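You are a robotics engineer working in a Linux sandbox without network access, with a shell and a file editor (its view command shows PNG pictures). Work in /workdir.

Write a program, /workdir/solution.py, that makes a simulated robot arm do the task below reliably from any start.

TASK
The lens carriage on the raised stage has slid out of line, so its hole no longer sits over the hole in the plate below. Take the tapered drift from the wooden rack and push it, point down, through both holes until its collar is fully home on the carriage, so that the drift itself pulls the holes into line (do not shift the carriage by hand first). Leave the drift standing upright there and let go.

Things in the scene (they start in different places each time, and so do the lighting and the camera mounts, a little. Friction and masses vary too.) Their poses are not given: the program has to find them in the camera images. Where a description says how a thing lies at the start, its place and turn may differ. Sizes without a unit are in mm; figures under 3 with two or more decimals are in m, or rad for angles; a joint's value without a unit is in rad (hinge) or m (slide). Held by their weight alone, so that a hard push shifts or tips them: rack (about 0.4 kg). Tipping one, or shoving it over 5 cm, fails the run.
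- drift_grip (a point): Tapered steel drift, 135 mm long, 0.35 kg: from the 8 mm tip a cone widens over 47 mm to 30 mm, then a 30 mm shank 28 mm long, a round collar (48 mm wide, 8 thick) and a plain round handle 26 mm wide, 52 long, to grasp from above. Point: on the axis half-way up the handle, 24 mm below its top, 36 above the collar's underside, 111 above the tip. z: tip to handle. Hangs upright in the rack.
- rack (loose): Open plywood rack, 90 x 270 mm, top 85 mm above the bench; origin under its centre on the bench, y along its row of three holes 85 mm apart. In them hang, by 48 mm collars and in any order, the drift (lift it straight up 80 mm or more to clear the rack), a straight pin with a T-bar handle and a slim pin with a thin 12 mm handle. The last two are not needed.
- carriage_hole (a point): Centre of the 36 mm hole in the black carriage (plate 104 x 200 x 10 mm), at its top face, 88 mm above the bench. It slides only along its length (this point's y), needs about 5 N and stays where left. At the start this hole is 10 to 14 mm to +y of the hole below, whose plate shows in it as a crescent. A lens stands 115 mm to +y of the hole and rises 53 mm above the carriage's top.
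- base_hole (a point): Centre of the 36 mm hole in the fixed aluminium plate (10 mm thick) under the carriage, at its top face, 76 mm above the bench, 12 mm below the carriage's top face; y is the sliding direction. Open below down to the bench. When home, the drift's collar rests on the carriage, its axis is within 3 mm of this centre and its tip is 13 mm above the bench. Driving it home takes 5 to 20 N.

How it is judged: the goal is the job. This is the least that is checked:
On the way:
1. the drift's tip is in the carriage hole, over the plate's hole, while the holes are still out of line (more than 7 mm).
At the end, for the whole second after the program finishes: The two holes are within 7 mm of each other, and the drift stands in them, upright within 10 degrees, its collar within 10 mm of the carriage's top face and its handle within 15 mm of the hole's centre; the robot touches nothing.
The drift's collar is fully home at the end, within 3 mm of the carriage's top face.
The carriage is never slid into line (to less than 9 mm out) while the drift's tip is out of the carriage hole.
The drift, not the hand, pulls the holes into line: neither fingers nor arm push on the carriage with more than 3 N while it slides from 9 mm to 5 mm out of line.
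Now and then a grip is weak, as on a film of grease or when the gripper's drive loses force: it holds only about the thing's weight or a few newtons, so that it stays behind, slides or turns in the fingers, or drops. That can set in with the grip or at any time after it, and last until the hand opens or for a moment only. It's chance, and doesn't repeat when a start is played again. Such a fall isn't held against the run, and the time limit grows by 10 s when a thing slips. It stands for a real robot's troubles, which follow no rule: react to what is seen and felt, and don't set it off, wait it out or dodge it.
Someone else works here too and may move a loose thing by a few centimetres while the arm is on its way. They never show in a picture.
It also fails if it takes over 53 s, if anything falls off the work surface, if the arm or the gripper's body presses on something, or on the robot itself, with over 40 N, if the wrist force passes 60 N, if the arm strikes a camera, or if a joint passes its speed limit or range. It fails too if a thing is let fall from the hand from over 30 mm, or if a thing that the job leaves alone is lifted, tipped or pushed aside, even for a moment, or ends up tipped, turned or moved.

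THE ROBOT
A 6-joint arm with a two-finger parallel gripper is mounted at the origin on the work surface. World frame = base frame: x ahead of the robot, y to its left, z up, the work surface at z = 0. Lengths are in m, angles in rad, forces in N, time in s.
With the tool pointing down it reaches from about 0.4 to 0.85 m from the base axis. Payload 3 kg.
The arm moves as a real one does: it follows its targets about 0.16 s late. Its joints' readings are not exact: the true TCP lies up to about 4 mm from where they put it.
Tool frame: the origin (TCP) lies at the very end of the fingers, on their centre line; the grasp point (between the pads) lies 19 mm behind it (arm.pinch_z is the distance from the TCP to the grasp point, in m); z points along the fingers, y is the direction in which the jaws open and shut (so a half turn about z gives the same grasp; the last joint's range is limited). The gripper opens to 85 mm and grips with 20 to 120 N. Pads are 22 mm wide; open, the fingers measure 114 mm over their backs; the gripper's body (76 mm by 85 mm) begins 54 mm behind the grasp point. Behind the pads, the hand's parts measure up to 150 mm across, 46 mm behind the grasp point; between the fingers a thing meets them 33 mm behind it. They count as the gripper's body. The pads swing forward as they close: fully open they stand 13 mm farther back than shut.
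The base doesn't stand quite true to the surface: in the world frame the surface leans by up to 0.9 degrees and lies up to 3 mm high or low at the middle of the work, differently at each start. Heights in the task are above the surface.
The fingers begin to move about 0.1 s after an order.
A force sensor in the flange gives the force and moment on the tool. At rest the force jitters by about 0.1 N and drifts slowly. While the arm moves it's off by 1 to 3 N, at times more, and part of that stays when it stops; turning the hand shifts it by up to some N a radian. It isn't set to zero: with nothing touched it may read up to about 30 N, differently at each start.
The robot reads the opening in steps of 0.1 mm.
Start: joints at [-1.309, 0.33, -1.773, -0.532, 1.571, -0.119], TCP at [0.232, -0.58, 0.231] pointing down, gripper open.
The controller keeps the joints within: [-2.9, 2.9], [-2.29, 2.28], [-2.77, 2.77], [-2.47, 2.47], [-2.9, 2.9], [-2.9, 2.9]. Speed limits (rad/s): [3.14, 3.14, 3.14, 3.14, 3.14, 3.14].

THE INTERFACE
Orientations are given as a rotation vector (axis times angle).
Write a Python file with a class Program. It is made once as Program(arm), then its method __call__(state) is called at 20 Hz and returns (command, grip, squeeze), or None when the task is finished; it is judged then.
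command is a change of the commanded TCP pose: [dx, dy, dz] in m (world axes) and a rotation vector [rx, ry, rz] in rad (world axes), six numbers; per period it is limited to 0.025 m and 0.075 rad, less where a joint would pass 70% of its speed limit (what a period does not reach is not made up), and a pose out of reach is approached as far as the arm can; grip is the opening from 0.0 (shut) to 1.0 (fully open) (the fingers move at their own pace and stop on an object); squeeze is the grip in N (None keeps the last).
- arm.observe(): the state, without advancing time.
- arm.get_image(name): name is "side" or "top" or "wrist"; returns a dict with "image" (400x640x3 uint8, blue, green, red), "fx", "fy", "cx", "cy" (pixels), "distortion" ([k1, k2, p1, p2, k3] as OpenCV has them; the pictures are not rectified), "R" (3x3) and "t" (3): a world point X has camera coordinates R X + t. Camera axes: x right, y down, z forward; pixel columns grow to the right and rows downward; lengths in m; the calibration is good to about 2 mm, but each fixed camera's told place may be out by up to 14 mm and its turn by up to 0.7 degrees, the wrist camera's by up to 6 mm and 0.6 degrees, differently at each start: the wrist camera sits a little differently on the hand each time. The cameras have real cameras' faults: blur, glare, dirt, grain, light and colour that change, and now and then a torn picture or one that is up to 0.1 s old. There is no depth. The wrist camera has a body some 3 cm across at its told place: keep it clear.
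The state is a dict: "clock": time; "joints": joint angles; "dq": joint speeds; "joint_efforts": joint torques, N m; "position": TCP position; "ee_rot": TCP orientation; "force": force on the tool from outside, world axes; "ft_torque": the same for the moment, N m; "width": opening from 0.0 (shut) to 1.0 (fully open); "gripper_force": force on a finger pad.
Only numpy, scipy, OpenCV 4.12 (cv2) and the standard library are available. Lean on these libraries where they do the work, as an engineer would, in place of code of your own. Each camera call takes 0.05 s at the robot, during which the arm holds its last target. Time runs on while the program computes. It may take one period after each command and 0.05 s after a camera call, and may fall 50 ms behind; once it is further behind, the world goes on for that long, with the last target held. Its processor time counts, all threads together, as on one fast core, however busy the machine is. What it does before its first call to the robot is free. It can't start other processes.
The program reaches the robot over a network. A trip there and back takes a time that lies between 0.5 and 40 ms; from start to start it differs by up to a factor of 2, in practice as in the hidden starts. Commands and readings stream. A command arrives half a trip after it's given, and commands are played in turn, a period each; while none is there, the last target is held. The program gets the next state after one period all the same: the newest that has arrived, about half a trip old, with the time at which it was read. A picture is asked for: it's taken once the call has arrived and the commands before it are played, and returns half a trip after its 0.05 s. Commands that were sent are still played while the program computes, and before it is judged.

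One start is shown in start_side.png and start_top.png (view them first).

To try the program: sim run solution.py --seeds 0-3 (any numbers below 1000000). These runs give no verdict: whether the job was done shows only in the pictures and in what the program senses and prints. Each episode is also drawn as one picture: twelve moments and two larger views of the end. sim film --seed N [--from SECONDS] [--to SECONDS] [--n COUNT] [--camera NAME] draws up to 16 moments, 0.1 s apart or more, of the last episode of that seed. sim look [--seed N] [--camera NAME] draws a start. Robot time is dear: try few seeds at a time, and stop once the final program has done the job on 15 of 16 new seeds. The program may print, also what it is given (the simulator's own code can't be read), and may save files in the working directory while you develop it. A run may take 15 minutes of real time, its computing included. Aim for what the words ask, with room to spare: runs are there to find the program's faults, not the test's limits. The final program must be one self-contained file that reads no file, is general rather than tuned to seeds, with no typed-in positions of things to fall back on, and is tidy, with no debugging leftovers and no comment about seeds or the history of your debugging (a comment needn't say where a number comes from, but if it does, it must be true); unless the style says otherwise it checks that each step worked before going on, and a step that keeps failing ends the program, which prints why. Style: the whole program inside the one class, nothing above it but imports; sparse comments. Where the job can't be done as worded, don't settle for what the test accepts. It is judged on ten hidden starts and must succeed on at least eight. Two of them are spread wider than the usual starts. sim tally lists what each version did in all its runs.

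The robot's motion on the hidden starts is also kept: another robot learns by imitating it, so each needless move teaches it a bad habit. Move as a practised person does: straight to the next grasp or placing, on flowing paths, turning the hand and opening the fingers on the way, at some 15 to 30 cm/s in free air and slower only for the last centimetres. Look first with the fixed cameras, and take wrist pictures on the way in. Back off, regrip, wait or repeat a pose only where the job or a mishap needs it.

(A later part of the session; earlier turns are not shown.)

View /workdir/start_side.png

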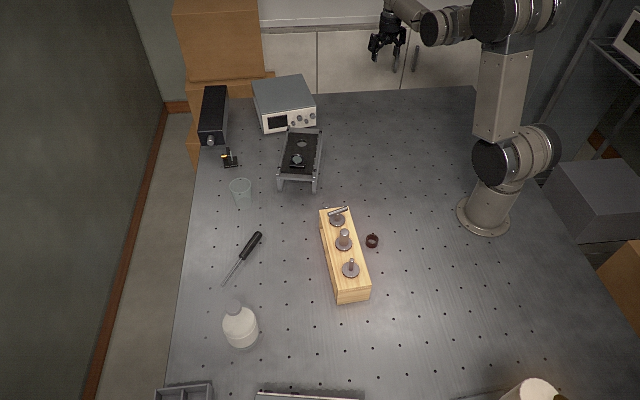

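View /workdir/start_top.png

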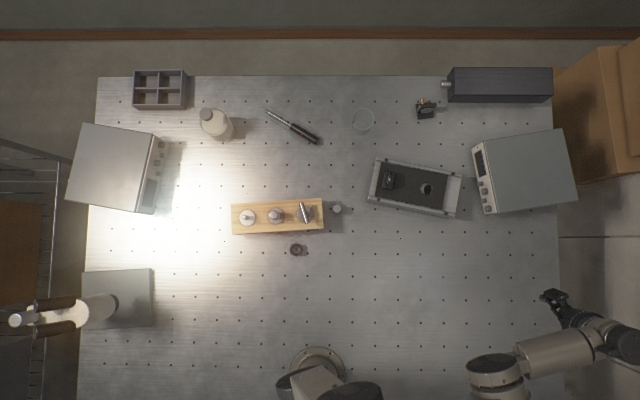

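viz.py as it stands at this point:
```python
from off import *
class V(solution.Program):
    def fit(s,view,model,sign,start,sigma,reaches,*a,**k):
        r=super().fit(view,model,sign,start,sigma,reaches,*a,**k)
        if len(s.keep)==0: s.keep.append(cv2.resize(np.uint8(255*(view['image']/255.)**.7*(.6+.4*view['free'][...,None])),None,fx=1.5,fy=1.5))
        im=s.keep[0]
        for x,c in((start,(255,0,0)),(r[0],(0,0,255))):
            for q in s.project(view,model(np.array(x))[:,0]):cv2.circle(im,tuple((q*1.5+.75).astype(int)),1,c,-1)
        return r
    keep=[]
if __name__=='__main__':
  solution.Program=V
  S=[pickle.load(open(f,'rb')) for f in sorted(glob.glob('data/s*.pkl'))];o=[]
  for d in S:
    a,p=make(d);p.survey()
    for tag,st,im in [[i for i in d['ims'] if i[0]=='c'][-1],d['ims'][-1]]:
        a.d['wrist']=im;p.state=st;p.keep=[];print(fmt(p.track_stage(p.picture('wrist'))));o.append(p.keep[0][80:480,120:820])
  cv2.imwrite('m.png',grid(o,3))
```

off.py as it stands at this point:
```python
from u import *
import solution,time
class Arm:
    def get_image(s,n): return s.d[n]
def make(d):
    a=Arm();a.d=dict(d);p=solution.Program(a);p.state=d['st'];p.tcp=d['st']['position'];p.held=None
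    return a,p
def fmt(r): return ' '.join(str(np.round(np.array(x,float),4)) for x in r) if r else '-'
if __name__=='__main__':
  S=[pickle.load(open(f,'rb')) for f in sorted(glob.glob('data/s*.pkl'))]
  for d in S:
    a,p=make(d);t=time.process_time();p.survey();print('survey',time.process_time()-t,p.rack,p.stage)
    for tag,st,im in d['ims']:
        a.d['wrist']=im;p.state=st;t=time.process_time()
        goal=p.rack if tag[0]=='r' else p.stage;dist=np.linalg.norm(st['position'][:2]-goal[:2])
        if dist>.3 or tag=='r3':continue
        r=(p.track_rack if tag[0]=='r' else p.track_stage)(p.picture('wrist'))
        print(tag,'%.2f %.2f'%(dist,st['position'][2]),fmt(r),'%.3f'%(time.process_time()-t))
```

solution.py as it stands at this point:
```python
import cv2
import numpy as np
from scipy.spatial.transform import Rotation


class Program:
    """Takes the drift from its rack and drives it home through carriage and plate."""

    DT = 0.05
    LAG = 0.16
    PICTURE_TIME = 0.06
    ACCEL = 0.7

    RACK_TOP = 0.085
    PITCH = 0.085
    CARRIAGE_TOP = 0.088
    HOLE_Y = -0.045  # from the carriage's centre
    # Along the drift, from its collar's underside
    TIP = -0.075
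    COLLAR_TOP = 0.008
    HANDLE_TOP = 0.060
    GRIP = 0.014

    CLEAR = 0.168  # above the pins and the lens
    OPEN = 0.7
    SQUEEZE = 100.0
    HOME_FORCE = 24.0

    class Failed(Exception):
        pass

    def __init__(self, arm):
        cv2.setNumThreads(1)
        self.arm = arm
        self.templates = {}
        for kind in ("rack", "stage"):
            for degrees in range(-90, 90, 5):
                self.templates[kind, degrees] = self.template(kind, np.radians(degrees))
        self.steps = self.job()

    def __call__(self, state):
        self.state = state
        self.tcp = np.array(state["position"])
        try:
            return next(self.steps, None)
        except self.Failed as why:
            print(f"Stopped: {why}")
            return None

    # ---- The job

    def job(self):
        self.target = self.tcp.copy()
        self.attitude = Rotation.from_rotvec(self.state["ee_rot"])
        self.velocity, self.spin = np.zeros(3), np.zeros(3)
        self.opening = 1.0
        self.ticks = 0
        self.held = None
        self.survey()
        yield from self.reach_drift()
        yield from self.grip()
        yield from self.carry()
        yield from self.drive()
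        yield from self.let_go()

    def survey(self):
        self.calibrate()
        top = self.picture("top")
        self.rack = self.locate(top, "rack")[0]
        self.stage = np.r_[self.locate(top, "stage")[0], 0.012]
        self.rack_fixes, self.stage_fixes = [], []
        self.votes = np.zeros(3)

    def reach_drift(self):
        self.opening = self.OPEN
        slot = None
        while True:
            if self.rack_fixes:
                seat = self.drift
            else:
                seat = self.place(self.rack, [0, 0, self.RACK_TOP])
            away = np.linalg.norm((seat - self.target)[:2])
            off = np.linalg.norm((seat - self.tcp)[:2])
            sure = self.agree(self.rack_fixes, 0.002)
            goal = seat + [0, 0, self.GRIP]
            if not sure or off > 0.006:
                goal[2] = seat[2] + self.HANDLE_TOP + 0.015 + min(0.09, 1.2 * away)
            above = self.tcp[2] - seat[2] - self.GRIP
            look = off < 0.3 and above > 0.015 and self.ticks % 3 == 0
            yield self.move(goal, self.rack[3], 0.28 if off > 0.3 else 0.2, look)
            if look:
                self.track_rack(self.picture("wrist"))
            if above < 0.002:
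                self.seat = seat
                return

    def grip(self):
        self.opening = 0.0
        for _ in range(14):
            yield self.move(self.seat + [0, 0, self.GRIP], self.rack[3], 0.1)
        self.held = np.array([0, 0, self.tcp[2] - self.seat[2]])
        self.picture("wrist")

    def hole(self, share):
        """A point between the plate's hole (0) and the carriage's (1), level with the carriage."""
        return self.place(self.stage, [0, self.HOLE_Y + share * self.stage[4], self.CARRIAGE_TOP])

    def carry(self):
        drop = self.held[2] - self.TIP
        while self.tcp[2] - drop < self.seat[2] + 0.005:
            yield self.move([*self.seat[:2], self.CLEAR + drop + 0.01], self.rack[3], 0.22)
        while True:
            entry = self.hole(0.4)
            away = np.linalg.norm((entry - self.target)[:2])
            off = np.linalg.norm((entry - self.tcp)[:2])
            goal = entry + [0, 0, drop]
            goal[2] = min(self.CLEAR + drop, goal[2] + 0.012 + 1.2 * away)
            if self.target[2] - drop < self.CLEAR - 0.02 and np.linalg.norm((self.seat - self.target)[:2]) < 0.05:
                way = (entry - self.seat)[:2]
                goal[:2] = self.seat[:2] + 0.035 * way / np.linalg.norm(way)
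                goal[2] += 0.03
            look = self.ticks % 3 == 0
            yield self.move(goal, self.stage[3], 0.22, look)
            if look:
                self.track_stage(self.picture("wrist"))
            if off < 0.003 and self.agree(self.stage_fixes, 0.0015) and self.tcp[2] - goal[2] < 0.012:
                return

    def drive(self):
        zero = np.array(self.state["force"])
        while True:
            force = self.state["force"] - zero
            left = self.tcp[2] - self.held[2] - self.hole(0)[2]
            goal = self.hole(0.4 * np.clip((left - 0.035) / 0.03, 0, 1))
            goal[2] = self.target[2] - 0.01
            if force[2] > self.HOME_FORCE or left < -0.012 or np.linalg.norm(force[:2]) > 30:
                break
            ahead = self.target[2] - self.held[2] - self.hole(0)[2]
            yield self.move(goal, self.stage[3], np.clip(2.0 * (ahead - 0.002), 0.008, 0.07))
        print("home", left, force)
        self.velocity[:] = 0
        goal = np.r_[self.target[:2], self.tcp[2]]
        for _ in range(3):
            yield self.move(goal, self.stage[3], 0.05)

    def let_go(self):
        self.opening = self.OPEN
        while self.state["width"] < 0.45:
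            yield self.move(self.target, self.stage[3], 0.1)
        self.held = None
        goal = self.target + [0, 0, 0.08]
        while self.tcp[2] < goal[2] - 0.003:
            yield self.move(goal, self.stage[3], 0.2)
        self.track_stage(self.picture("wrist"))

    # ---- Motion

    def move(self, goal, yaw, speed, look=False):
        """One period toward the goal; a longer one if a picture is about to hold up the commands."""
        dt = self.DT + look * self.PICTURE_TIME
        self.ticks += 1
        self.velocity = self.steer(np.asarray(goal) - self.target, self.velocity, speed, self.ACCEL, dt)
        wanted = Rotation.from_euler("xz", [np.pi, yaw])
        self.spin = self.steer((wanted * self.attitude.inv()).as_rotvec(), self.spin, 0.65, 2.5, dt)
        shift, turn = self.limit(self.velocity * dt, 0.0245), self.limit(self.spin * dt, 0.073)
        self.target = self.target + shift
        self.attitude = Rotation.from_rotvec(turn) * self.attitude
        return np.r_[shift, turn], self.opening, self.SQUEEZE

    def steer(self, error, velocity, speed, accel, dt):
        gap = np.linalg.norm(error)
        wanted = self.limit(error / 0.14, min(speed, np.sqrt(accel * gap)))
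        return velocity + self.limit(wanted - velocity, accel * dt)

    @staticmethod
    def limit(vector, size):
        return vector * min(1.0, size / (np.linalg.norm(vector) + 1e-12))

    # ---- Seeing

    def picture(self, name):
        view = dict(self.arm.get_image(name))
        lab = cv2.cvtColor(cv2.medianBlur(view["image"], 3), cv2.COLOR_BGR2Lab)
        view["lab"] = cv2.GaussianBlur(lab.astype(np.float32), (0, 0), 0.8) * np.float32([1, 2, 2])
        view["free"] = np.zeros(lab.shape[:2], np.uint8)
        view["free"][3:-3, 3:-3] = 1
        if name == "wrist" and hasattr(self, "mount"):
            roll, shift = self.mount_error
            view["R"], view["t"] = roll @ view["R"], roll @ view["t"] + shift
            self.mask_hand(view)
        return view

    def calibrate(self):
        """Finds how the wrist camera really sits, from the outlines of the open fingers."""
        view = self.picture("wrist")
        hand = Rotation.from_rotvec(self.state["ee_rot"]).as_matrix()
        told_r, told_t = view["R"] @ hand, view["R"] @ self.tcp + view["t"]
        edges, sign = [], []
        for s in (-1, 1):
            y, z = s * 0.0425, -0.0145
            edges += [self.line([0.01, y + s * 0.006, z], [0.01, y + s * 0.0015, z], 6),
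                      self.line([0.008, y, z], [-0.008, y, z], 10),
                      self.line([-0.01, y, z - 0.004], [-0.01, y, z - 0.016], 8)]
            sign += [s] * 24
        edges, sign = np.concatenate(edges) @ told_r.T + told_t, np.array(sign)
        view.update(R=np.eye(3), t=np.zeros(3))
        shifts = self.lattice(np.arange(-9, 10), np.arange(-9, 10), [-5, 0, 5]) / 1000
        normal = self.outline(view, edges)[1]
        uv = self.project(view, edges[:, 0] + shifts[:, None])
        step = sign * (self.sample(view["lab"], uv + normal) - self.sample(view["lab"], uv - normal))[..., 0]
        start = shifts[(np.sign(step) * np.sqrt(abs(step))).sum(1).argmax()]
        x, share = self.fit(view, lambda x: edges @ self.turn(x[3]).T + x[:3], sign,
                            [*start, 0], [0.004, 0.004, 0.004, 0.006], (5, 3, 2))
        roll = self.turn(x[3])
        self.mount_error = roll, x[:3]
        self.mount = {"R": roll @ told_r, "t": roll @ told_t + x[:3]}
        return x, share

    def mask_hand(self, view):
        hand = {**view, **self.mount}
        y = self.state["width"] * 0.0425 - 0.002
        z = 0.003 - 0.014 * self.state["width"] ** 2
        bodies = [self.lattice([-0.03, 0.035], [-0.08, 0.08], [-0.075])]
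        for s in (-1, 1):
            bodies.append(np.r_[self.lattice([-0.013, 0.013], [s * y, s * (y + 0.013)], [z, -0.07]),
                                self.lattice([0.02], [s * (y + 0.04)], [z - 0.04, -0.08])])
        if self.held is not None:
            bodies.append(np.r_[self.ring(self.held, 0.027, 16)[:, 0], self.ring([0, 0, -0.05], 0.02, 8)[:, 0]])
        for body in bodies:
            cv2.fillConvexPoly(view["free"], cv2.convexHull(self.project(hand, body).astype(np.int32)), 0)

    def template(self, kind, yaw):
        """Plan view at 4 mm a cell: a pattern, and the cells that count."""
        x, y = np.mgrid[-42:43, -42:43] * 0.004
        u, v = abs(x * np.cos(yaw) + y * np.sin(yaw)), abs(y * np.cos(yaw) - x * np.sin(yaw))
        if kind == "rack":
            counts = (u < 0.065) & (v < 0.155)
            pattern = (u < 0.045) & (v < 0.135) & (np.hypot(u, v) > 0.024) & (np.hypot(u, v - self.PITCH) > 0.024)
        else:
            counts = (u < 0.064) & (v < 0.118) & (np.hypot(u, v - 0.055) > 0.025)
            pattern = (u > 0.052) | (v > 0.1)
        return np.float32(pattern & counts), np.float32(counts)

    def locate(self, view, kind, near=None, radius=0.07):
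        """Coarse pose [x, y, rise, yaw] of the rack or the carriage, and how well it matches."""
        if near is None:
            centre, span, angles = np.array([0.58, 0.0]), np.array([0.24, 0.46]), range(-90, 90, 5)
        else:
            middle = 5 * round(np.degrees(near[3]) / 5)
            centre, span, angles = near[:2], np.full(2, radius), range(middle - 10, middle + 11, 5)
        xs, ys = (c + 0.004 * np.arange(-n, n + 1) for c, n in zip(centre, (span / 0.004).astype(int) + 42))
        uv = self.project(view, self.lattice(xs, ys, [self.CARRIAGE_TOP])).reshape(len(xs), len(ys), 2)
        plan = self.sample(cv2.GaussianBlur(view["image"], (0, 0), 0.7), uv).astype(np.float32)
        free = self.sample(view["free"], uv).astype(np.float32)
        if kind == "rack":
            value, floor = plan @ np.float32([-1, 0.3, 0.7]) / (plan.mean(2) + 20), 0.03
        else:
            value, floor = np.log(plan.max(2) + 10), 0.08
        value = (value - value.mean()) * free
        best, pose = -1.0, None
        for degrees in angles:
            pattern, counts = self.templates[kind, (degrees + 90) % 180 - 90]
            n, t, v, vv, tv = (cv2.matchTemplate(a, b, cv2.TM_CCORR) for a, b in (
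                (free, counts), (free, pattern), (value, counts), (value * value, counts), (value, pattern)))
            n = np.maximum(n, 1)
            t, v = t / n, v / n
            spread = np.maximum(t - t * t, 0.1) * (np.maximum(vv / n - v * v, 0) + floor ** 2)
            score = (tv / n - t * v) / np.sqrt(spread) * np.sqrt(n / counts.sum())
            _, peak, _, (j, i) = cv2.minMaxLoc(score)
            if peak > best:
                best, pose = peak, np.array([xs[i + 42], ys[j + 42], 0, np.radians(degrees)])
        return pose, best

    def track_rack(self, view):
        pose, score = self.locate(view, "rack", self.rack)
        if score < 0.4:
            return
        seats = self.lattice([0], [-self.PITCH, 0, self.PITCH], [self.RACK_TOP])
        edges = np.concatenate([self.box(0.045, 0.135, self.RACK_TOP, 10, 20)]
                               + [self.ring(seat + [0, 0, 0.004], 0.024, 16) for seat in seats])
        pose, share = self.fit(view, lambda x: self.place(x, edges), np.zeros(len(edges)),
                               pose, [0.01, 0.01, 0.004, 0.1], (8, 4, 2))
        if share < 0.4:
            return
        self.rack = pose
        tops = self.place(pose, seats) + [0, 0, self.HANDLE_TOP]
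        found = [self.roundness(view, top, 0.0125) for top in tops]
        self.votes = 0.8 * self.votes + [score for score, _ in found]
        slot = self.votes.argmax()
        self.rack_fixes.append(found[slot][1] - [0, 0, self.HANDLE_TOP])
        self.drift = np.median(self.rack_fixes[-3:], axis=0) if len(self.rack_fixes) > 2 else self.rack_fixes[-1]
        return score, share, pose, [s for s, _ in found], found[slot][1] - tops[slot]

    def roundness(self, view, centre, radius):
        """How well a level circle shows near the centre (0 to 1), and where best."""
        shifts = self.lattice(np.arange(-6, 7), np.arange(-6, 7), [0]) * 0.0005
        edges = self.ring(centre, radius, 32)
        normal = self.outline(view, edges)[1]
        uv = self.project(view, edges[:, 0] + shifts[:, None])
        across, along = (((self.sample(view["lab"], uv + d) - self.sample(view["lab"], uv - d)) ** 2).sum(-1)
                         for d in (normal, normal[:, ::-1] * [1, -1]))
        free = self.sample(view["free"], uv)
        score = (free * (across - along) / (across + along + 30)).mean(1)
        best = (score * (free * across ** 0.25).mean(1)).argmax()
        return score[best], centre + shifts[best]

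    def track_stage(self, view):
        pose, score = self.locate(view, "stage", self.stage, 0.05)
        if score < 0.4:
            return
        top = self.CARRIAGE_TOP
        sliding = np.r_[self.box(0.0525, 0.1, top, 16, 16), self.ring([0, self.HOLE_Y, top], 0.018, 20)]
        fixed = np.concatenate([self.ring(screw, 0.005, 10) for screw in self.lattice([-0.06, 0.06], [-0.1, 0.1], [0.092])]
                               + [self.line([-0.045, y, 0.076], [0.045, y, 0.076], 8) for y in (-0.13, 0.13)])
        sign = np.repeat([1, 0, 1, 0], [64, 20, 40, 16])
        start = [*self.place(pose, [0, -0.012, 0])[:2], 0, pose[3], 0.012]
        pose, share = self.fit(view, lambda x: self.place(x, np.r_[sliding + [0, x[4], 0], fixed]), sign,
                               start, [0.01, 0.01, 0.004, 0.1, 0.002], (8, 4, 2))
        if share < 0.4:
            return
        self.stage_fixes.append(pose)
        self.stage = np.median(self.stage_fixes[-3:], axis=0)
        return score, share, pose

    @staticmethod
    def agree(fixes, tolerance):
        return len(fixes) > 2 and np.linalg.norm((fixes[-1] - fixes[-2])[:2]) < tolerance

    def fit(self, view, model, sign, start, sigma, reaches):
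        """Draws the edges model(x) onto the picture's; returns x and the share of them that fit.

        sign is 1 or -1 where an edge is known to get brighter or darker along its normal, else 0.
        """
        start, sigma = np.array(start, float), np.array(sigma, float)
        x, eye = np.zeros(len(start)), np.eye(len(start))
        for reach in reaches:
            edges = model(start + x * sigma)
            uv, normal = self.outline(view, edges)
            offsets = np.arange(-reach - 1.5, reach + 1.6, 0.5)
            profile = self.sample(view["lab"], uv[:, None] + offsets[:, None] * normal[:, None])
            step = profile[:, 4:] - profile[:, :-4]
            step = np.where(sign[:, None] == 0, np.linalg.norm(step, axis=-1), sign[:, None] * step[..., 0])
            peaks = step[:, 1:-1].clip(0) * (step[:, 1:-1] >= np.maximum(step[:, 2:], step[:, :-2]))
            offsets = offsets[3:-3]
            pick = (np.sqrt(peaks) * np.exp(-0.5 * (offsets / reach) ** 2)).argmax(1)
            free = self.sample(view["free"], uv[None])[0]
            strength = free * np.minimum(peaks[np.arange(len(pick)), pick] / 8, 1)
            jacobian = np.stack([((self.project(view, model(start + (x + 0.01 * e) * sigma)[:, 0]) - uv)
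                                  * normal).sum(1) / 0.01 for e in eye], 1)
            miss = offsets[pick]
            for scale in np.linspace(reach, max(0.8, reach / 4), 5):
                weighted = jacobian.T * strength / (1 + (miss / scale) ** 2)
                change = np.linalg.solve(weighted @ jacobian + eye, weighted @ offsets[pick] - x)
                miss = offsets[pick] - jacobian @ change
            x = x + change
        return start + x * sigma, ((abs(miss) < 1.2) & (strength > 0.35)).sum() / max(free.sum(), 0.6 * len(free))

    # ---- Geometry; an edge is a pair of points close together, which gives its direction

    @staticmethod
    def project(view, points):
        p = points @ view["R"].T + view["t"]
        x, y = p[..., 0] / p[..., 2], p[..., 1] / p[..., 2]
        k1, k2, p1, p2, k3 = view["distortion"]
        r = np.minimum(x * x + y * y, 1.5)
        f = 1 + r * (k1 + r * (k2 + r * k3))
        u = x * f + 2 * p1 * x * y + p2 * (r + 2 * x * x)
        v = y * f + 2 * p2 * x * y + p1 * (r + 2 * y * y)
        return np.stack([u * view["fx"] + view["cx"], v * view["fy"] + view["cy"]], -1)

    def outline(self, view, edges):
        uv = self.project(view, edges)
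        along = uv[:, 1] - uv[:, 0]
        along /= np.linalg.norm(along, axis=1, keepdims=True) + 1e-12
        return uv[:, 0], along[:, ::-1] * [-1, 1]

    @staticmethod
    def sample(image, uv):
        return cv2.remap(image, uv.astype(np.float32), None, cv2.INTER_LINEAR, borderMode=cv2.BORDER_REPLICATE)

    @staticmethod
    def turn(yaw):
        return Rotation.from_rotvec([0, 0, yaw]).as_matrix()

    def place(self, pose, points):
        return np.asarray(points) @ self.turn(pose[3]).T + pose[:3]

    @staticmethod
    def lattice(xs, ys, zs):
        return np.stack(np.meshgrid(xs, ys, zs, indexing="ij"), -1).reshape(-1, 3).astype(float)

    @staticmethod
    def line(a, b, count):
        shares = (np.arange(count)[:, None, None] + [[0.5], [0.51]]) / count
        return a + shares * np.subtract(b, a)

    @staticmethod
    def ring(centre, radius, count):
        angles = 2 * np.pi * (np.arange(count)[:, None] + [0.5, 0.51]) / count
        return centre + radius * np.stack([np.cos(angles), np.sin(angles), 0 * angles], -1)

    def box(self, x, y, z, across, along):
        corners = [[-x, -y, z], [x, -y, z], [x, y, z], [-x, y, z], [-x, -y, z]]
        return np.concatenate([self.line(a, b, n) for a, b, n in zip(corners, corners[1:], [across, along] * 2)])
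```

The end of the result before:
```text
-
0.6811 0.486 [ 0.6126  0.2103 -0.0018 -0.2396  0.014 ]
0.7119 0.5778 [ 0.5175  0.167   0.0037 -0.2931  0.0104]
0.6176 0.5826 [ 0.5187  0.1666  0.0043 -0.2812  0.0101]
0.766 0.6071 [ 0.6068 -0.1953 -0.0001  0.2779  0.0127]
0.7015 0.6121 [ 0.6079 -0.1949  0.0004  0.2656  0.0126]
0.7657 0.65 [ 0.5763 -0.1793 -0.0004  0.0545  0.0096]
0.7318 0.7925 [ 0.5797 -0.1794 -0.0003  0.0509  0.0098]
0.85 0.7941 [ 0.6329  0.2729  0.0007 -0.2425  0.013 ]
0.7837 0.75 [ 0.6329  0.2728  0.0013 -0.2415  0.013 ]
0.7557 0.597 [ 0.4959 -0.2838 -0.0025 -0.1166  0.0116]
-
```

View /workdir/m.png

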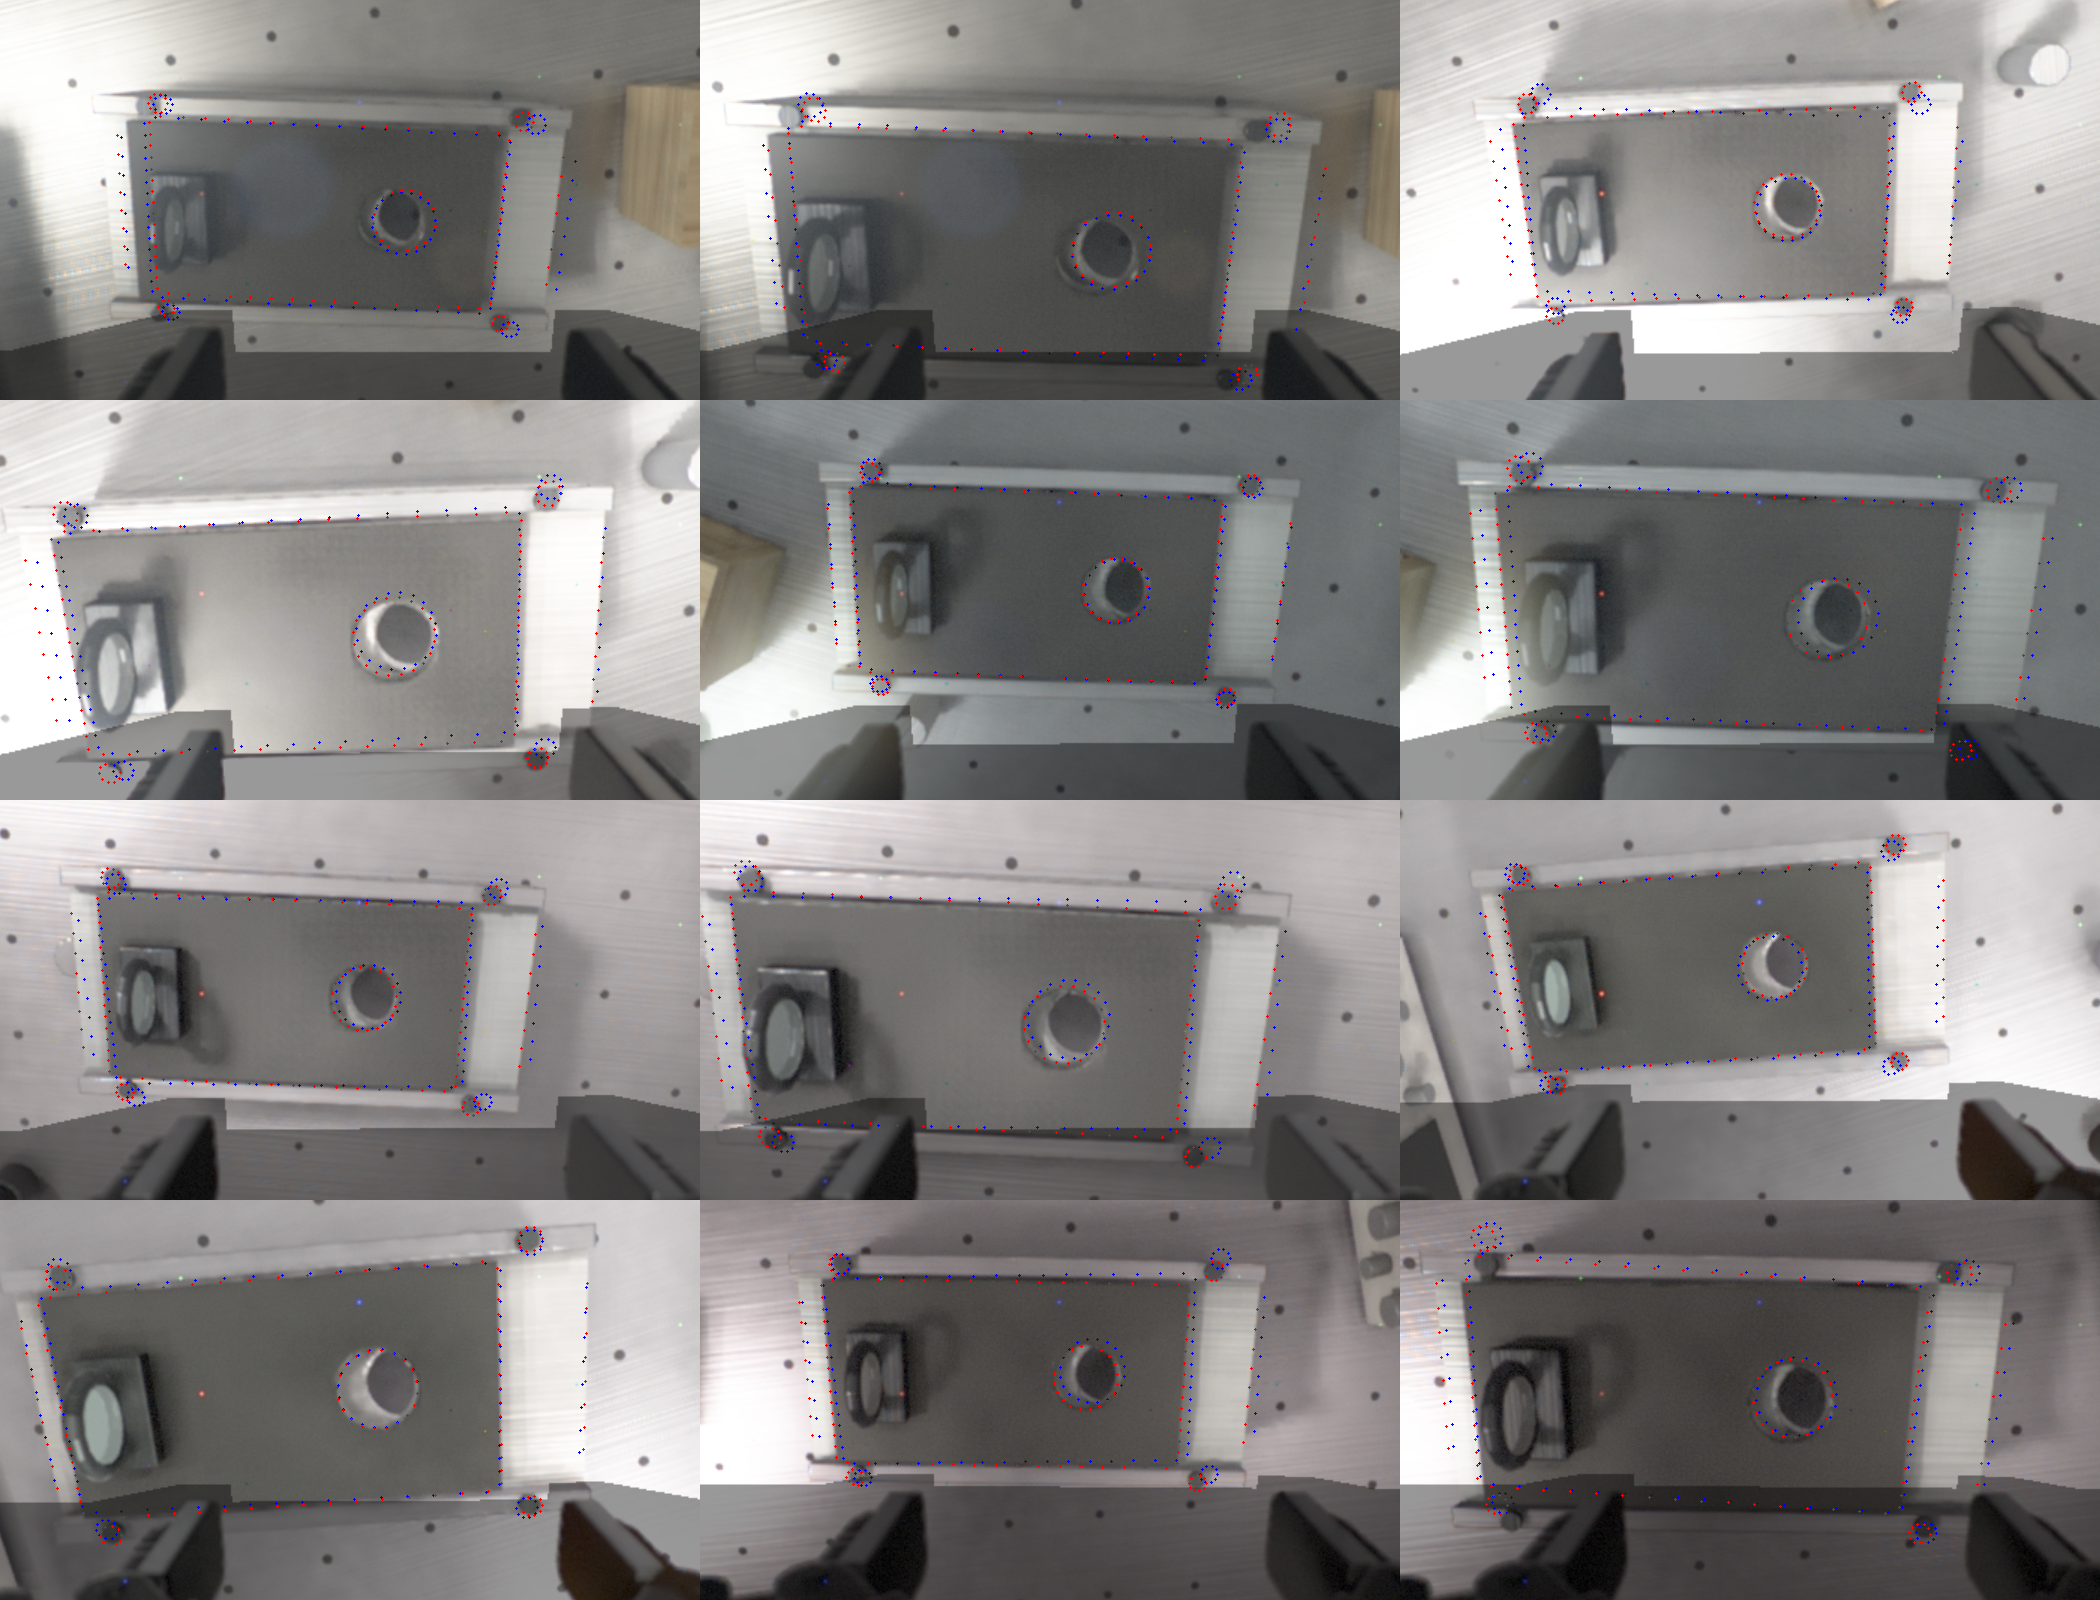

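```bash
cd /workdir; python3 - <<'E'
s=open('solution.py').read()
def rep(a,b):
    global s
    assert s.count(a)==1,a
    s=s.replace(a,b)
a=s.index("        shifts = self.lattice(np.arange(-9, 10)");b=s.index("        roll = self.turn(x[3])")
s=s[:a]+'''
        def model(x):
            return edges @ self.turn(x[3]).T + x[:3]

        shifts = self.lattice(np.arange(-10, 11), np.arange(-10, 11), [-5, 0, 5]) / 1000
        start = self.search(view, model, sign, np.zeros(4), [0, 1, 2], shifts)
        x, share = self.fit(view, model, sign, start, [0.004, 0.004, 0.004, 0.006], (5, 3, 2))
'''+s[b:]
rep('''        pose, share = self.fit(view, lambda x: self.place(x, edges), np.zeros(len(edges)),
                               pose, [0.01, 0.01, 0.004, 0.1], (8, 4, 2))
''','''        pose, share = self.refine(view, lambda x: self.place(x, edges), np.zeros(len(edges)), pose, [])
''')
rep('''        pose, share = self.fit(view, lambda x: self.place(x, np.r_[sliding + [0, x[4], 0], fixed]), sign,
                               start, [0.01, 0.01, 0.004, 0.1, 0.002], (8, 4, 2))
''','''        pose, share = self.refine(view, lambda x: self.place(x, np.r_[sliding + [0, x[4], 0], fixed]),
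                                  sign, start, [0.002])
''')
rep('''    def fit(self''','''    def refine(self, view, model, sign, start, more_sigma):
        changes = self.lattice(np.arange(-4, 5) * 0.002, np.arange(-6, 7) * 0.002, np.radians(np.arange(-5, 6)))
        changes[:, :2] = changes[:, :2] @ self.turn(start[3])[:2, :2].T
        start = self.search(view, model, sign, np.array(start), [0, 1, 3], changes)
        return self.fit(view, model, sign, start, [0.01, 0.01, 0.004, 0.1, *more_sigma], (4, 3, 2))

    def search(self, view, model, sign, start, which, changes):
        """Tries each of the changes to the parameters `which`; returns where the edges show best."""
        uv, normal = self.outline(view, model(start))
        axes = np.eye(len(start))[which]
        slopes = np.stack([self.project(view, model(start + 1e-4 * axis)[:, 0]) - uv for axis in axes]) / 1e-4
        uv, normal = np.float32(uv + np.tensordot(changes, slopes, 1)), np.float32(1.5 * normal)
        step = self.contrast(self.sample(view["lab"], uv + normal) - self.sample(view["lab"], uv - normal), sign)
        free = self.sample(view["free"], uv).min(0)
        return start + changes[(np.sqrt(step.clip(0, 40)) @ free).argmax()] @ axes

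    @staticmethod
    def contrast(step, sign):
        return np.where(sign == 0, np.sqrt(np.einsum("...i,...i", step, step)), sign * step[..., 0])

    def fit(self''')
rep('''            step = profile[:, 4:] - profile[:, :-4]
            step = np.where(sign[:, None] == 0, np.linalg.norm(step, axis=-1), sign[:, None] * step[..., 0])
''','''            step = self.contrast(profile[:, 4:] - profile[:, :-4], sign[:, None])
''')
rep("[-0.03, 0.035], [-0.08, 0.08], [-0.075]","[-0.03, 0.018], [-0.08, 0.08], [-0.075]")
rep("self.lattice([0.02], [s * (y + 0.04)], [z - 0.04, -0.08])","self.lattice([0.014], [s * (y + 0.04)], [z - 0.045, -0.09])")
rep("z = 0.003 - 0.014 *","z = 0.001 - 0.014 *")
open('solution.py','w').write(s)
E
python3 viz.py;python3 off.py | awk '/^c|^sur/'
```

View /workdir/m.png

```text
0.6995 0.6496 [ 0.6118  0.2204  0.0038 -0.2363  0.011 ]
0.66 0.7073 [ 0.6122  0.2209  0.0036 -0.2422  0.0108]
0.7159 0.5693 [ 0.518   0.1671  0.004  -0.2879  0.0102]
0.6282 0.624 [ 0.5188  0.1669  0.0045 -0.2827  0.0098]
0.766 0.6929 [ 0.6051 -0.1956  0.0004  0.2875  0.0125]
0.7177 0.6923 [ 0.6092 -0.1946  0.0002  0.2782  0.0127]
0.7678 0.5429 [ 0.5781 -0.1791 -0.0006  0.0489  0.0096]
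0.7237 0.6641 [ 0.5796 -0.1792 -0.0004  0.0493  0.0097]
0.851 0.8071 [ 0.6329  0.2729  0.0007 -0.2433  0.013 ]
0.811 0.7097 [ 0.6329  0.2733  0.0008 -0.2412  0.0125]
0.7574 0.5857 [ 0.496  -0.2838 -0.0028 -0.1161  0.0117]
0.7244 0.616 [ 0.4989 -0.2837 -0.0027 -0.1192  0.0113]
survey 0.8736637190000001 [ 0.584  -0.108   0.     -0.1745] [ 0.628   0.236   0.     -0.2618  0.012 ]
c 0.27 0.26 0.5934 0.4643 [ 0.6087  0.2019  0.0099 -0.2313  0.011 ] 0.193
c 0.19 0.26 0.6326 0.5238 [ 0.6098  0.2046  0.0099 -0.2287  0.0109] 0.303
c 0.14 0.26 0.5878 0.5882 [ 0.6106  0.2192  0.0004 -0.2366  0.0135] 0.284
c 0.10 0.26 0.5926 0.562 [ 0.611   0.2194  0.0002 -0.2368  0.0135] 0.300
c 0.07 0.26 0.6376 0.4857 [ 0.6142  0.219   0.003  -0.2456  0.0117] 0.254
c 0.05 0.26 0.6838 0.5357 [ 0.615   0.2195  0.0038 -0.2445  0.0108] 0.286
c 0.03 0.26 0.6944 0.6522 [ 0.6119  0.2204  0.0038 -0.2366  0.0109] 0.280
c 0.03 0.26 0.6975 0.6788 [ 0.6118  0.2204  0.0038 -0.2362  0.011 ] 0.301
c 0.03 0.26 0.7004 0.6569 [ 0.6119  0.2204  0.0039 -0.2358  0.011 ] 0.272
c2 0.03 0.26 0.7093 0.6667 [ 0.6118  0.2204  0.0039 -0.2383  0.0108] 0.284
c2 0.03 0.22 0.6785 0.568 [ 0.6153  0.2199  0.0036 -0.2469  0.0107] 0.272
c2 0.03 0.20 0.6631 0.6098 [ 0.6155  0.22    0.0035 -0.2436  0.0109] 0.286
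c2 0.03 0.20 0.657 0.6179 [ 0.6153  0.22    0.0034 -0.2434  0.0109] 0.287
survey 0.8601684780000003 [ 0.672  -0.084   0.      0.1745] [ 0.528   0.18    0.     -0.3491  0.012 ]
c 0.29 0.26 - 0.039
c 0.26 0.26 - 0.040
c 0.22 0.26 - 0.050
c 0.17 0.26 - 0.043
c 0.13 0.26 0.4745 0.6179 [ 0.5173  0.1653  0.0036 -0.2808  0.0106] 0.154
c 0.08 0.26 0.5962 0.6587 [ 0.5174  0.1661  0.0033 -0.2816  0.0103] 0.297
c 0.05 0.26 0.6673 0.5985 [ 0.5179  0.1667  0.0038 -0.2843  0.0102] 0.304
c 0.03 0.26 0.703 0.5547 [ 0.5182  0.1667  0.0039 -0.2848  0.0104] 0.304
c 0.03 0.26 0.7039 0.5985 [ 0.5181  0.1671  0.0042 -0.2882  0.0103] 0.311
c 0.03 0.26 0.7051 0.5693 [ 0.518   0.1671  0.0042 -0.2881  0.0102] 0.285
c2 0.03 0.26 0.6996 0.6074 [ 0.5179  0.167   0.0038 -0.2891  0.0104] 0.303
c2 0.03 0.22 0.6606 0.5714 [ 0.5184  0.1669  0.0041 -0.2849  0.0099] 0.298
c2 0.03 0.20 0.6294 0.616 [ 0.5186  0.1667  0.0045 -0.2829  0.0099] 0.317
c2 0.03 0.20 0.6242 0.6 [ 0.5188  0.1669  0.0046 -0.2846  0.0098] 0.237
survey 0.8338440620000007 [ 0.52    0.148   0.     -0.0873] [ 0.592  -0.16    0.      0.2618  0.012 ]
c 0.28 0.26 - 0.139
c 0.25 0.26 0.5531 0.4405 [ 0.612  -0.1916 -0.005   0.2662  0.0124] 0.239
c 0.24 0.27 0.666 0.5476 [ 0.6123 -0.1919  0.0051  0.2748  0.0158] 0.252
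c 0.20 0.27 0.711 0.6739 [ 0.6114 -0.1933  0.0043  0.2697  0.0148] 0.254
c 0.15 0.27 0.7698 0.6364 [ 0.6104 -0.1944 -0.0002  0.27    0.0129] 0.262
c 0.10 0.27 0.7801 0.6286 [ 0.6096 -0.1947 -0.0001  0.2704  0.0128] 0.279
c 0.06 0.27 0.783 0.6071 [ 0.6085 -0.1948  0.      0.2693  0.0126] 0.269
c 0.03 0.26 0.7875 0.6286 [ 0.6062 -0.1953  0.0005  0.2841  0.0125] 0.266
c 0.01 0.26 0.7761 0.6714 [ 0.6053 -0.1954  0.0004  0.2885  0.0124] 0.268
c 0.01 0.26 0.7617 0.6786 [ 0.605  -0.1956  0.0003  0.2874  0.0125] 0.295
c 0.01 0.26 0.7643 0.6286 [ 0.6052 -0.1955  0.0005  0.287   0.0125] 0.268
c2 0.01 0.26 0.7568 0.6643 [ 0.6051 -0.1956  0.0004  0.2876  0.0126] 0.301
c2 0.01 0.22 0.73 0.6452 [ 0.6092 -0.1947  0.0002  0.2772  0.0127] 0.268
c2 0.01 0.20 0.7189 0.6923 [ 0.6092 -0.1946  0.0002  0.2777  0.0128] 0.270
c2 0.01 0.20 0.7149 0.7009 [ 0.6092 -0.1946  0.0001  0.2781  0.0127] 0.282
survey 0.7783796139999986 [ 0.552   0.236   0.     -0.3491] [ 0.58   -0.176   0.      0.0873  0.012 ]
c 0.29 0.26 0.4985 0.4405 [ 0.5767 -0.1807 -0.0047  0.0389  0.0145] 0.155
c 0.24 0.26 0.6307 0.5476 [ 0.582  -0.1753  0.0083  0.0457  0.0132] 0.259
c 0.19 0.26 0.7118 0.6196 [ 0.5791 -0.1784  0.0007  0.049   0.0112] 0.264
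c 0.15 0.26 0.8082 0.6434 [ 0.5778 -0.1793 -0.0021  0.0467  0.0097] 0.265
c 0.10 0.26 0.82 0.5571 [ 0.5779 -0.1791 -0.0011  0.0524  0.0093] 0.276
c 0.06 0.26 0.8212 0.5857 [ 0.5775 -0.1792 -0.0015  0.0491  0.0098] 0.265
c 0.02 0.26 0.8082 0.6232 [ 0.5767 -0.1793 -0.0011  0.052   0.0097] 0.253
c 0.01 0.26 0.7965 0.6232 [ 0.5791 -0.179  -0.001   0.0479  0.0095] 0.281
c 0.03 0.26 0.7784 0.5429 [ 0.5778 -0.1792 -0.0007  0.0495  0.0097] 0.270
c 0.04 0.26 0.7718 0.5857 [ 0.5785 -0.1791 -0.0007  0.0499  0.0097] 0.282
c 0.04 0.26 0.7637 0.5786 [ 0.5786 -0.1791 -0.0006  0.0498  0.0096] 0.302
c 0.04 0.26 0.764 0.5714 [ 0.5769 -0.1793 -0.0005  0.051   0.0097] 0.271
c2 0.04 0.26 0.7649 0.6429 [ 0.5791 -0.1791 -0.0005  0.0491  0.0096] 0.284
c2 0.04 0.22 0.7449 0.6204 [ 0.5794 -0.1792 -0.0005  0.0517  0.0095] 0.289
c2 0.04 0.20 0.7242 0.6667 [ 0.5796 -0.1793 -0.0004  0.0491  0.0097] 0.301
c2 0.04 0.20 0.7239 0.5573 [ 0.5789 -0.1792 -0.0004  0.0427  0.0097] 0.285
survey 0.8678984599999993 [ 0.58   -0.22    0.     -0.4363] [ 0.628   0.288   0.     -0.2618  0.012 ]
c 0.29 0.26 0.6151 0.4286 [ 0.6271  0.2687  0.0015 -0.2431  0.0079] 0.168
c 0.22 0.26 0.668 0.5595 [ 0.6283  0.2702  0.0017 -0.24    0.008 ] 0.298
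c 0.18 0.26 0.6729 0.6789 [ 0.6311  0.2723  0.0004 -0.2437  0.0144] 0.303
c 0.13 0.26 0.7481 0.7407 [ 0.6307  0.2733 -0.0007 -0.2404  0.0137] 0.262
c 0.10 0.26 0.7967 0.7941 [ 0.6317  0.2732 -0.0001 -0.2412  0.0133] 0.287
c 0.07 0.26 0.8326 0.7857 [ 0.6324  0.2732  0.0004 -0.2425  0.0129] 0.286
c 0.05 0.26 0.8494 0.7786 [ 0.6327  0.273   0.0008 -0.2426  0.013 ] 0.286
c 0.04 0.26 0.8552 0.7929 [ 0.6328  0.273   0.0006 -0.2437  0.013 ] 0.278
c 0.03 0.26 0.8562 0.7786 [ 0.6329  0.2728  0.0007 -0.2434  0.0131] 0.317
c 0.03 0.26 0.8567 0.8286 [ 0.633   0.2728  0.0007 -0.2433  0.013 ] 0.274
c2 0.03 0.26 0.8517 0.7372 [ 0.633   0.2728  0.0009 -0.2428  0.013 ] 0.286
c2 0.03 0.22 0.8341 0.685 [ 0.6331  0.2732  0.0007 -0.243   0.0126] 0.299
c2 0.03 0.20 0.813 0.7016 [ 0.633   0.273   0.001  -0.2422  0.0127] 0.286
c2 0.03 0.20 0.8132 0.7016 [ 0.633   0.2733  0.0008 -0.2417  0.0125] 0.301
survey 0.7505649170000019 [ 0.528   0.144   0.     -0.2618] [ 0.496  -0.264   0.     -0.1745  0.012 ]
c 0.28 0.26 0.4539 0.4286 [ 0.5031 -0.2743  0.0088 -0.1278  0.0128] 0.121
c 0.24 0.26 0.5777 0.4881 [ 0.5017 -0.2811  0.0068 -0.1317  0.0162] 0.233
c 0.20 0.26 0.6476 0.6552 [ 0.5009 -0.2834  0.0021 -0.132   0.0146] 0.248
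c 0.16 0.26 0.6983 0.6311 [ 0.4986 -0.2849 -0.0034 -0.1298  0.0126] 0.253
c 0.11 0.26 0.7395 0.5929 [ 0.4993 -0.2846 -0.0042 -0.1301  0.0115] 0.280
c 0.07 0.26 0.7496 0.5857 [ 0.4977 -0.2843 -0.0039 -0.121   0.0116] 0.260
c 0.03 0.26 0.763 0.5515 [ 0.4977 -0.284  -0.0031 -0.1301  0.0116] 0.270
c 0.01 0.26 0.7666 0.6014 [ 0.4988 -0.2842 -0.0031 -0.1275  0.0116] 0.282
c 0.02 0.26 0.7695 0.5662 [ 0.4962 -0.2839 -0.0029 -0.1153  0.0117] 0.256
c 0.03 0.26 0.769 0.6115 [ 0.4962 -0.2838 -0.0028 -0.1159  0.0117] 0.281
c 0.03 0.26 0.758 0.5714 [ 0.4982 -0.2839 -0.0027 -0.1229  0.0116] 0.287
c 0.03 0.26 0.7573 0.55 [ 0.4978 -0.284  -0.0028 -0.1236  0.0118] 0.298
c2 0.03 0.26 0.7655 0.5766 [ 0.4963 -0.2839 -0.0029 -0.117   0.0118] 0.287
c2 0.03 0.22 0.7381 0.6538 [ 0.4986 -0.2839 -0.0029 -0.1232  0.0116] 0.271
c2 0.03 0.20 0.7167 0.5726 [ 0.4963 -0.2834 -0.0026 -0.1191  0.0113] 0.286
c2 0.03 0.20 0.7244 0.6452 [ 0.4959 -0.2833 -0.0024 -0.118   0.0113] 0.285
```

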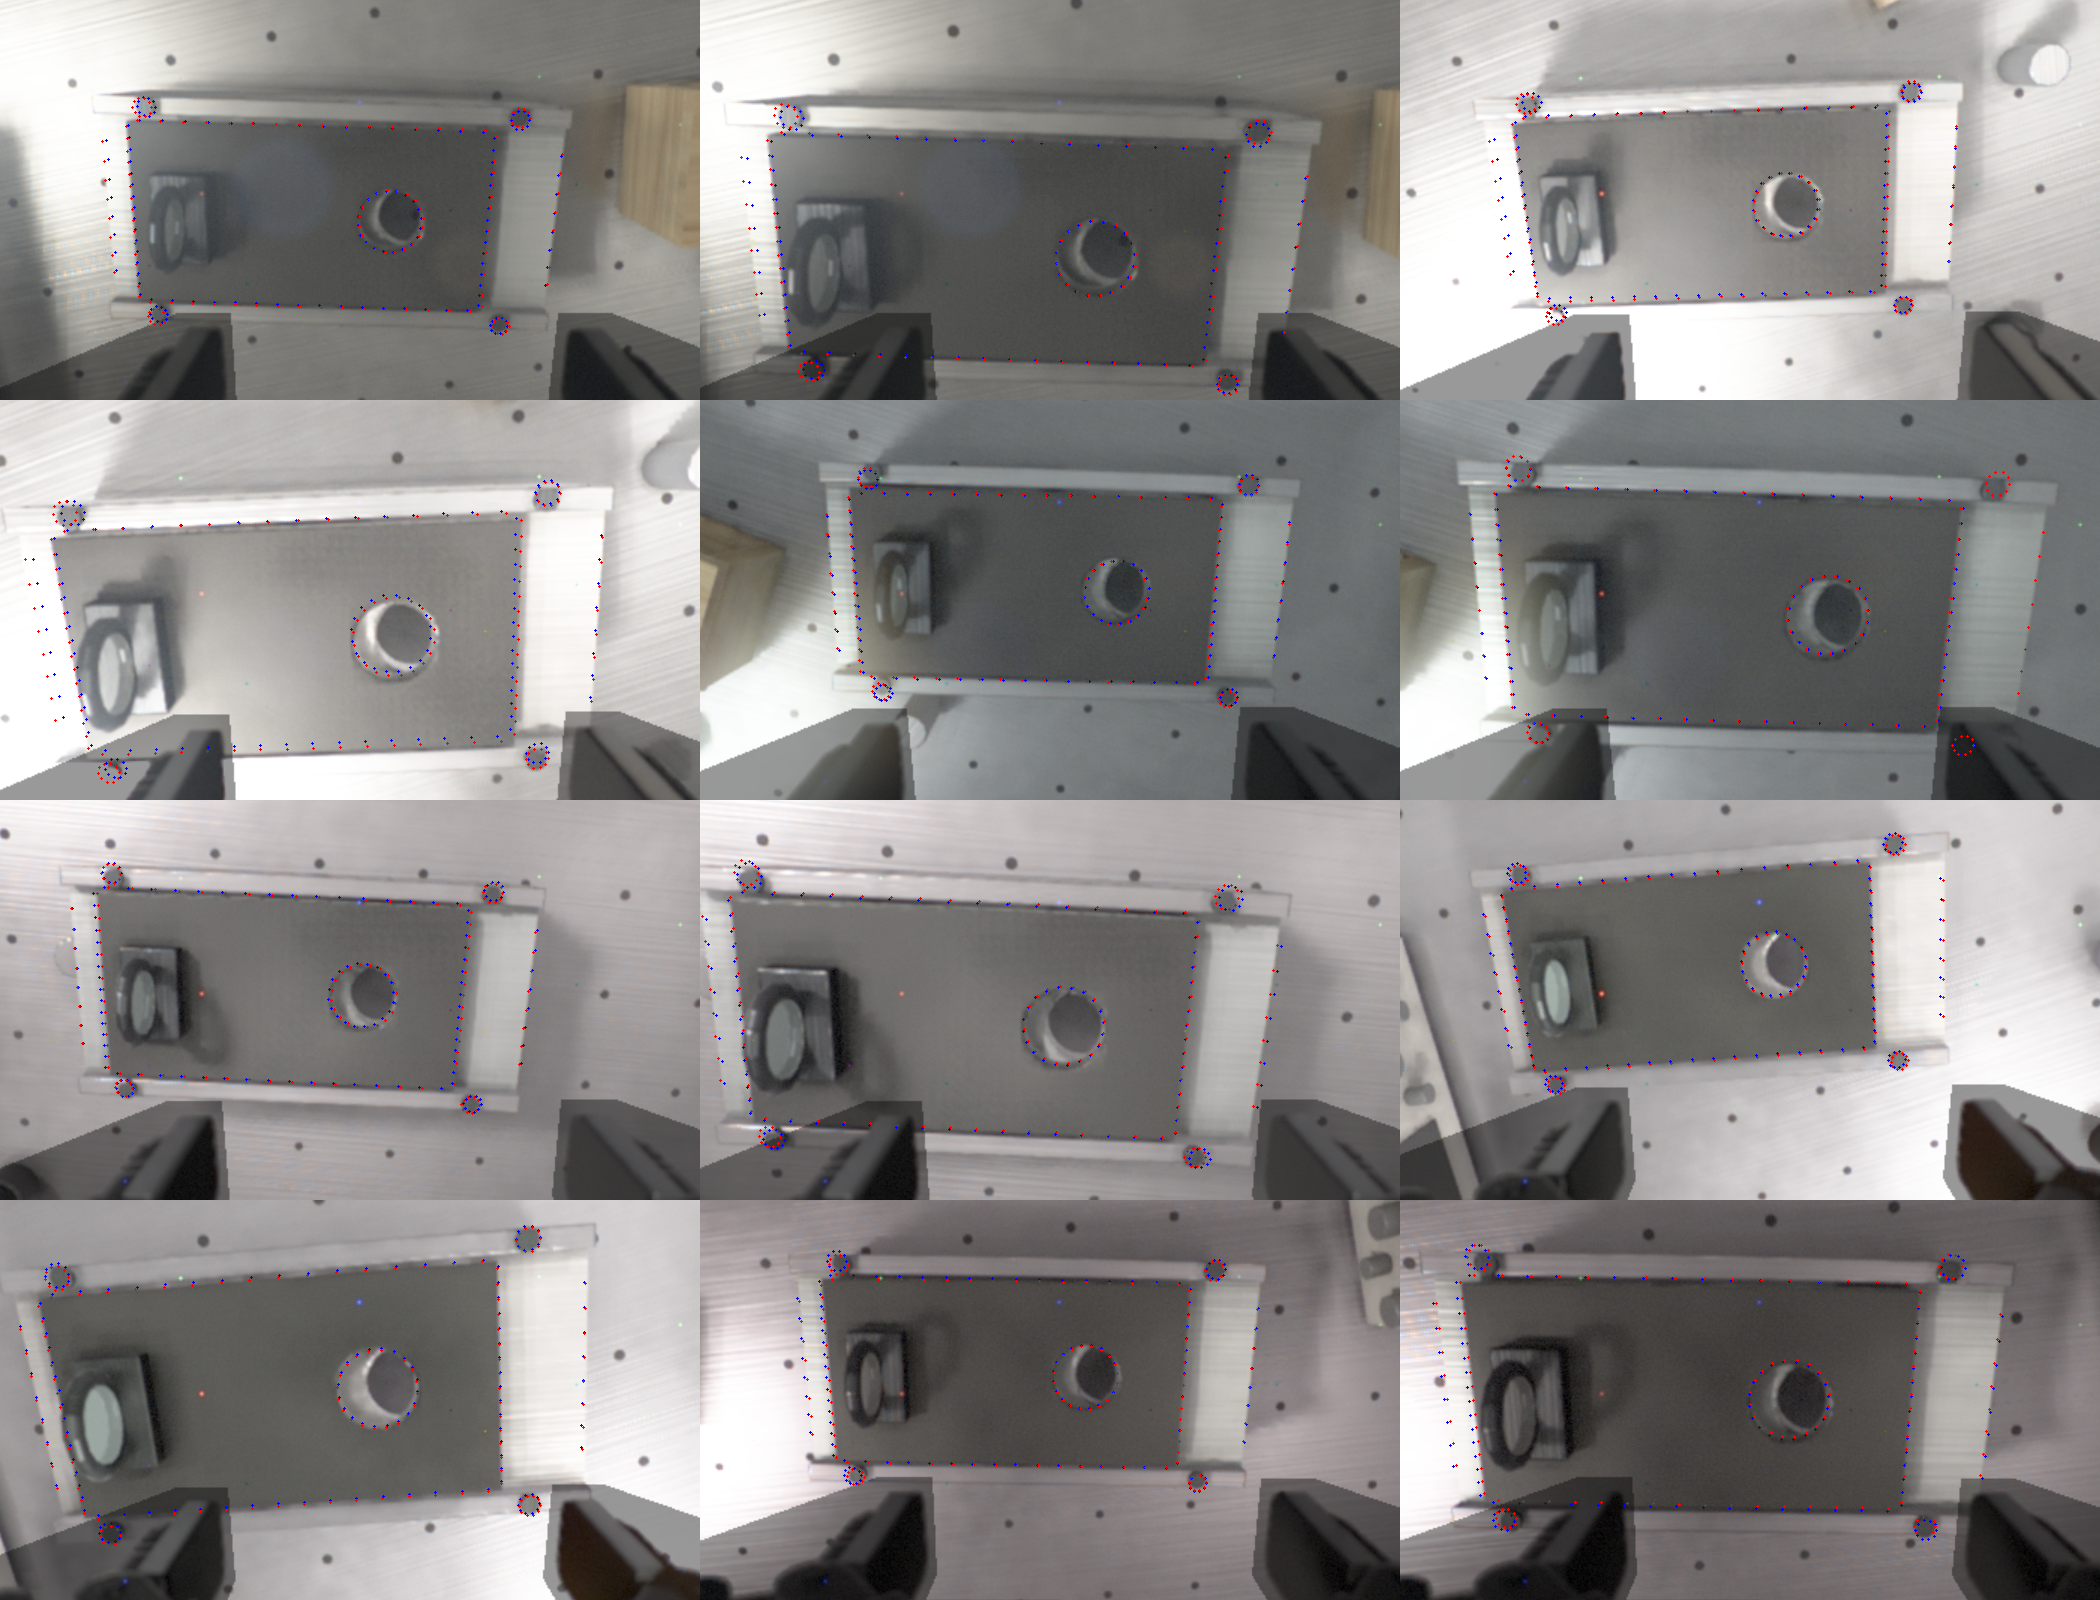

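```bash
cd /workdir; export OMP_NUM_THREADS=1 OPENBLAS_NUM_THREADS=1; cat > geo.py <<'E'
from off import *
S=[pickle.load(open(f,'rb')) for f in sorted(glob.glob('data/s*.pkl'))];A=[]
for d in S:
    a,p=make(d);p.survey();B=[]
    for tag,st,im in [i for i in d['ims'] if i[0][0]=='c'][-8:]:
        a.d['wrist']=im;p.state=st;t=time.process_time();v=p.picture('wrist');r=p.track_stage(v);t=time.process_time()-t
        def m(x):
            sl=np.r_[p.box(x[5],.1,.088,16,16),p.ring([0,-.045+x[10],.088],x[6],20)]
            fx=np.concatenate([p.ring(s,x[7],10) for s in p.lattice([-x[9],x[9]],[-.1,.1],[x[8]])]+[p.line([-.045,y,.076],[.045,y,.076],8) for y in(-x[11],x[11])])
            return p.place(x,np.r_[sl+[0,x[4],0],fx])
        x,sh=p.fit(v,m,np.repeat([1,0,1,0],[64,20,40,16]),np.r_[r[2],.0545,.0185,.005,.092,.06,0,.13],[.01,.01,.004,.1,.002,.002,.001,.001,.004,.002,.002,.002],(5,4,3,2,2))
        B.append(np.r_[x*1e3,sh,t])
    print(np.median(B,0).round(2),np.std(B,0)[:5].round(2))
E
python3 geo.py
```

```text
[ 612.91  219.98    3.23 -241.09   11.1    54.84   16.82    5.49   89.26   59.75    0.72  130.23    0.81    0.07] [0.25 0.25 0.29 0.71 0.19]
[ 516.65  167.3     4.34 -282.31   10.16   54.62   17.27    5.35   89.07   59.94    0.42  130.02    0.87    0.07] [0.16 0.12 0.21 0.83 0.08]
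[ 606.92 -195.36   -0.26  278.87   12.87   54.95   17.06    5.49   88.32   60.08    1.02  130.39    0.91    0.07] [0.2  0.08 0.11 0.74 0.08]
[ 577.36 -179.32   -0.69   51.23    9.73   54.45   18.4     5.43   88.91   59.54    1.98  130.18    0.87    0.05] [0.21 0.03 0.15 0.61 0.05]
[ 633.17  272.75    0.49 -245.02   13.09   54.32   18.58    5.18   89.48   60.      0.01  130.65    0.92    0.05] [0.23 0.07 0.15 1.16 0.06]
[ 496.72 -284.19   -2.97 -118.48   12.04   54.75   17.27    5.3    88.25   59.71    0.48  130.26    0.9     0.04] [0.16 0.11 0.11 0.67 0.08]
```

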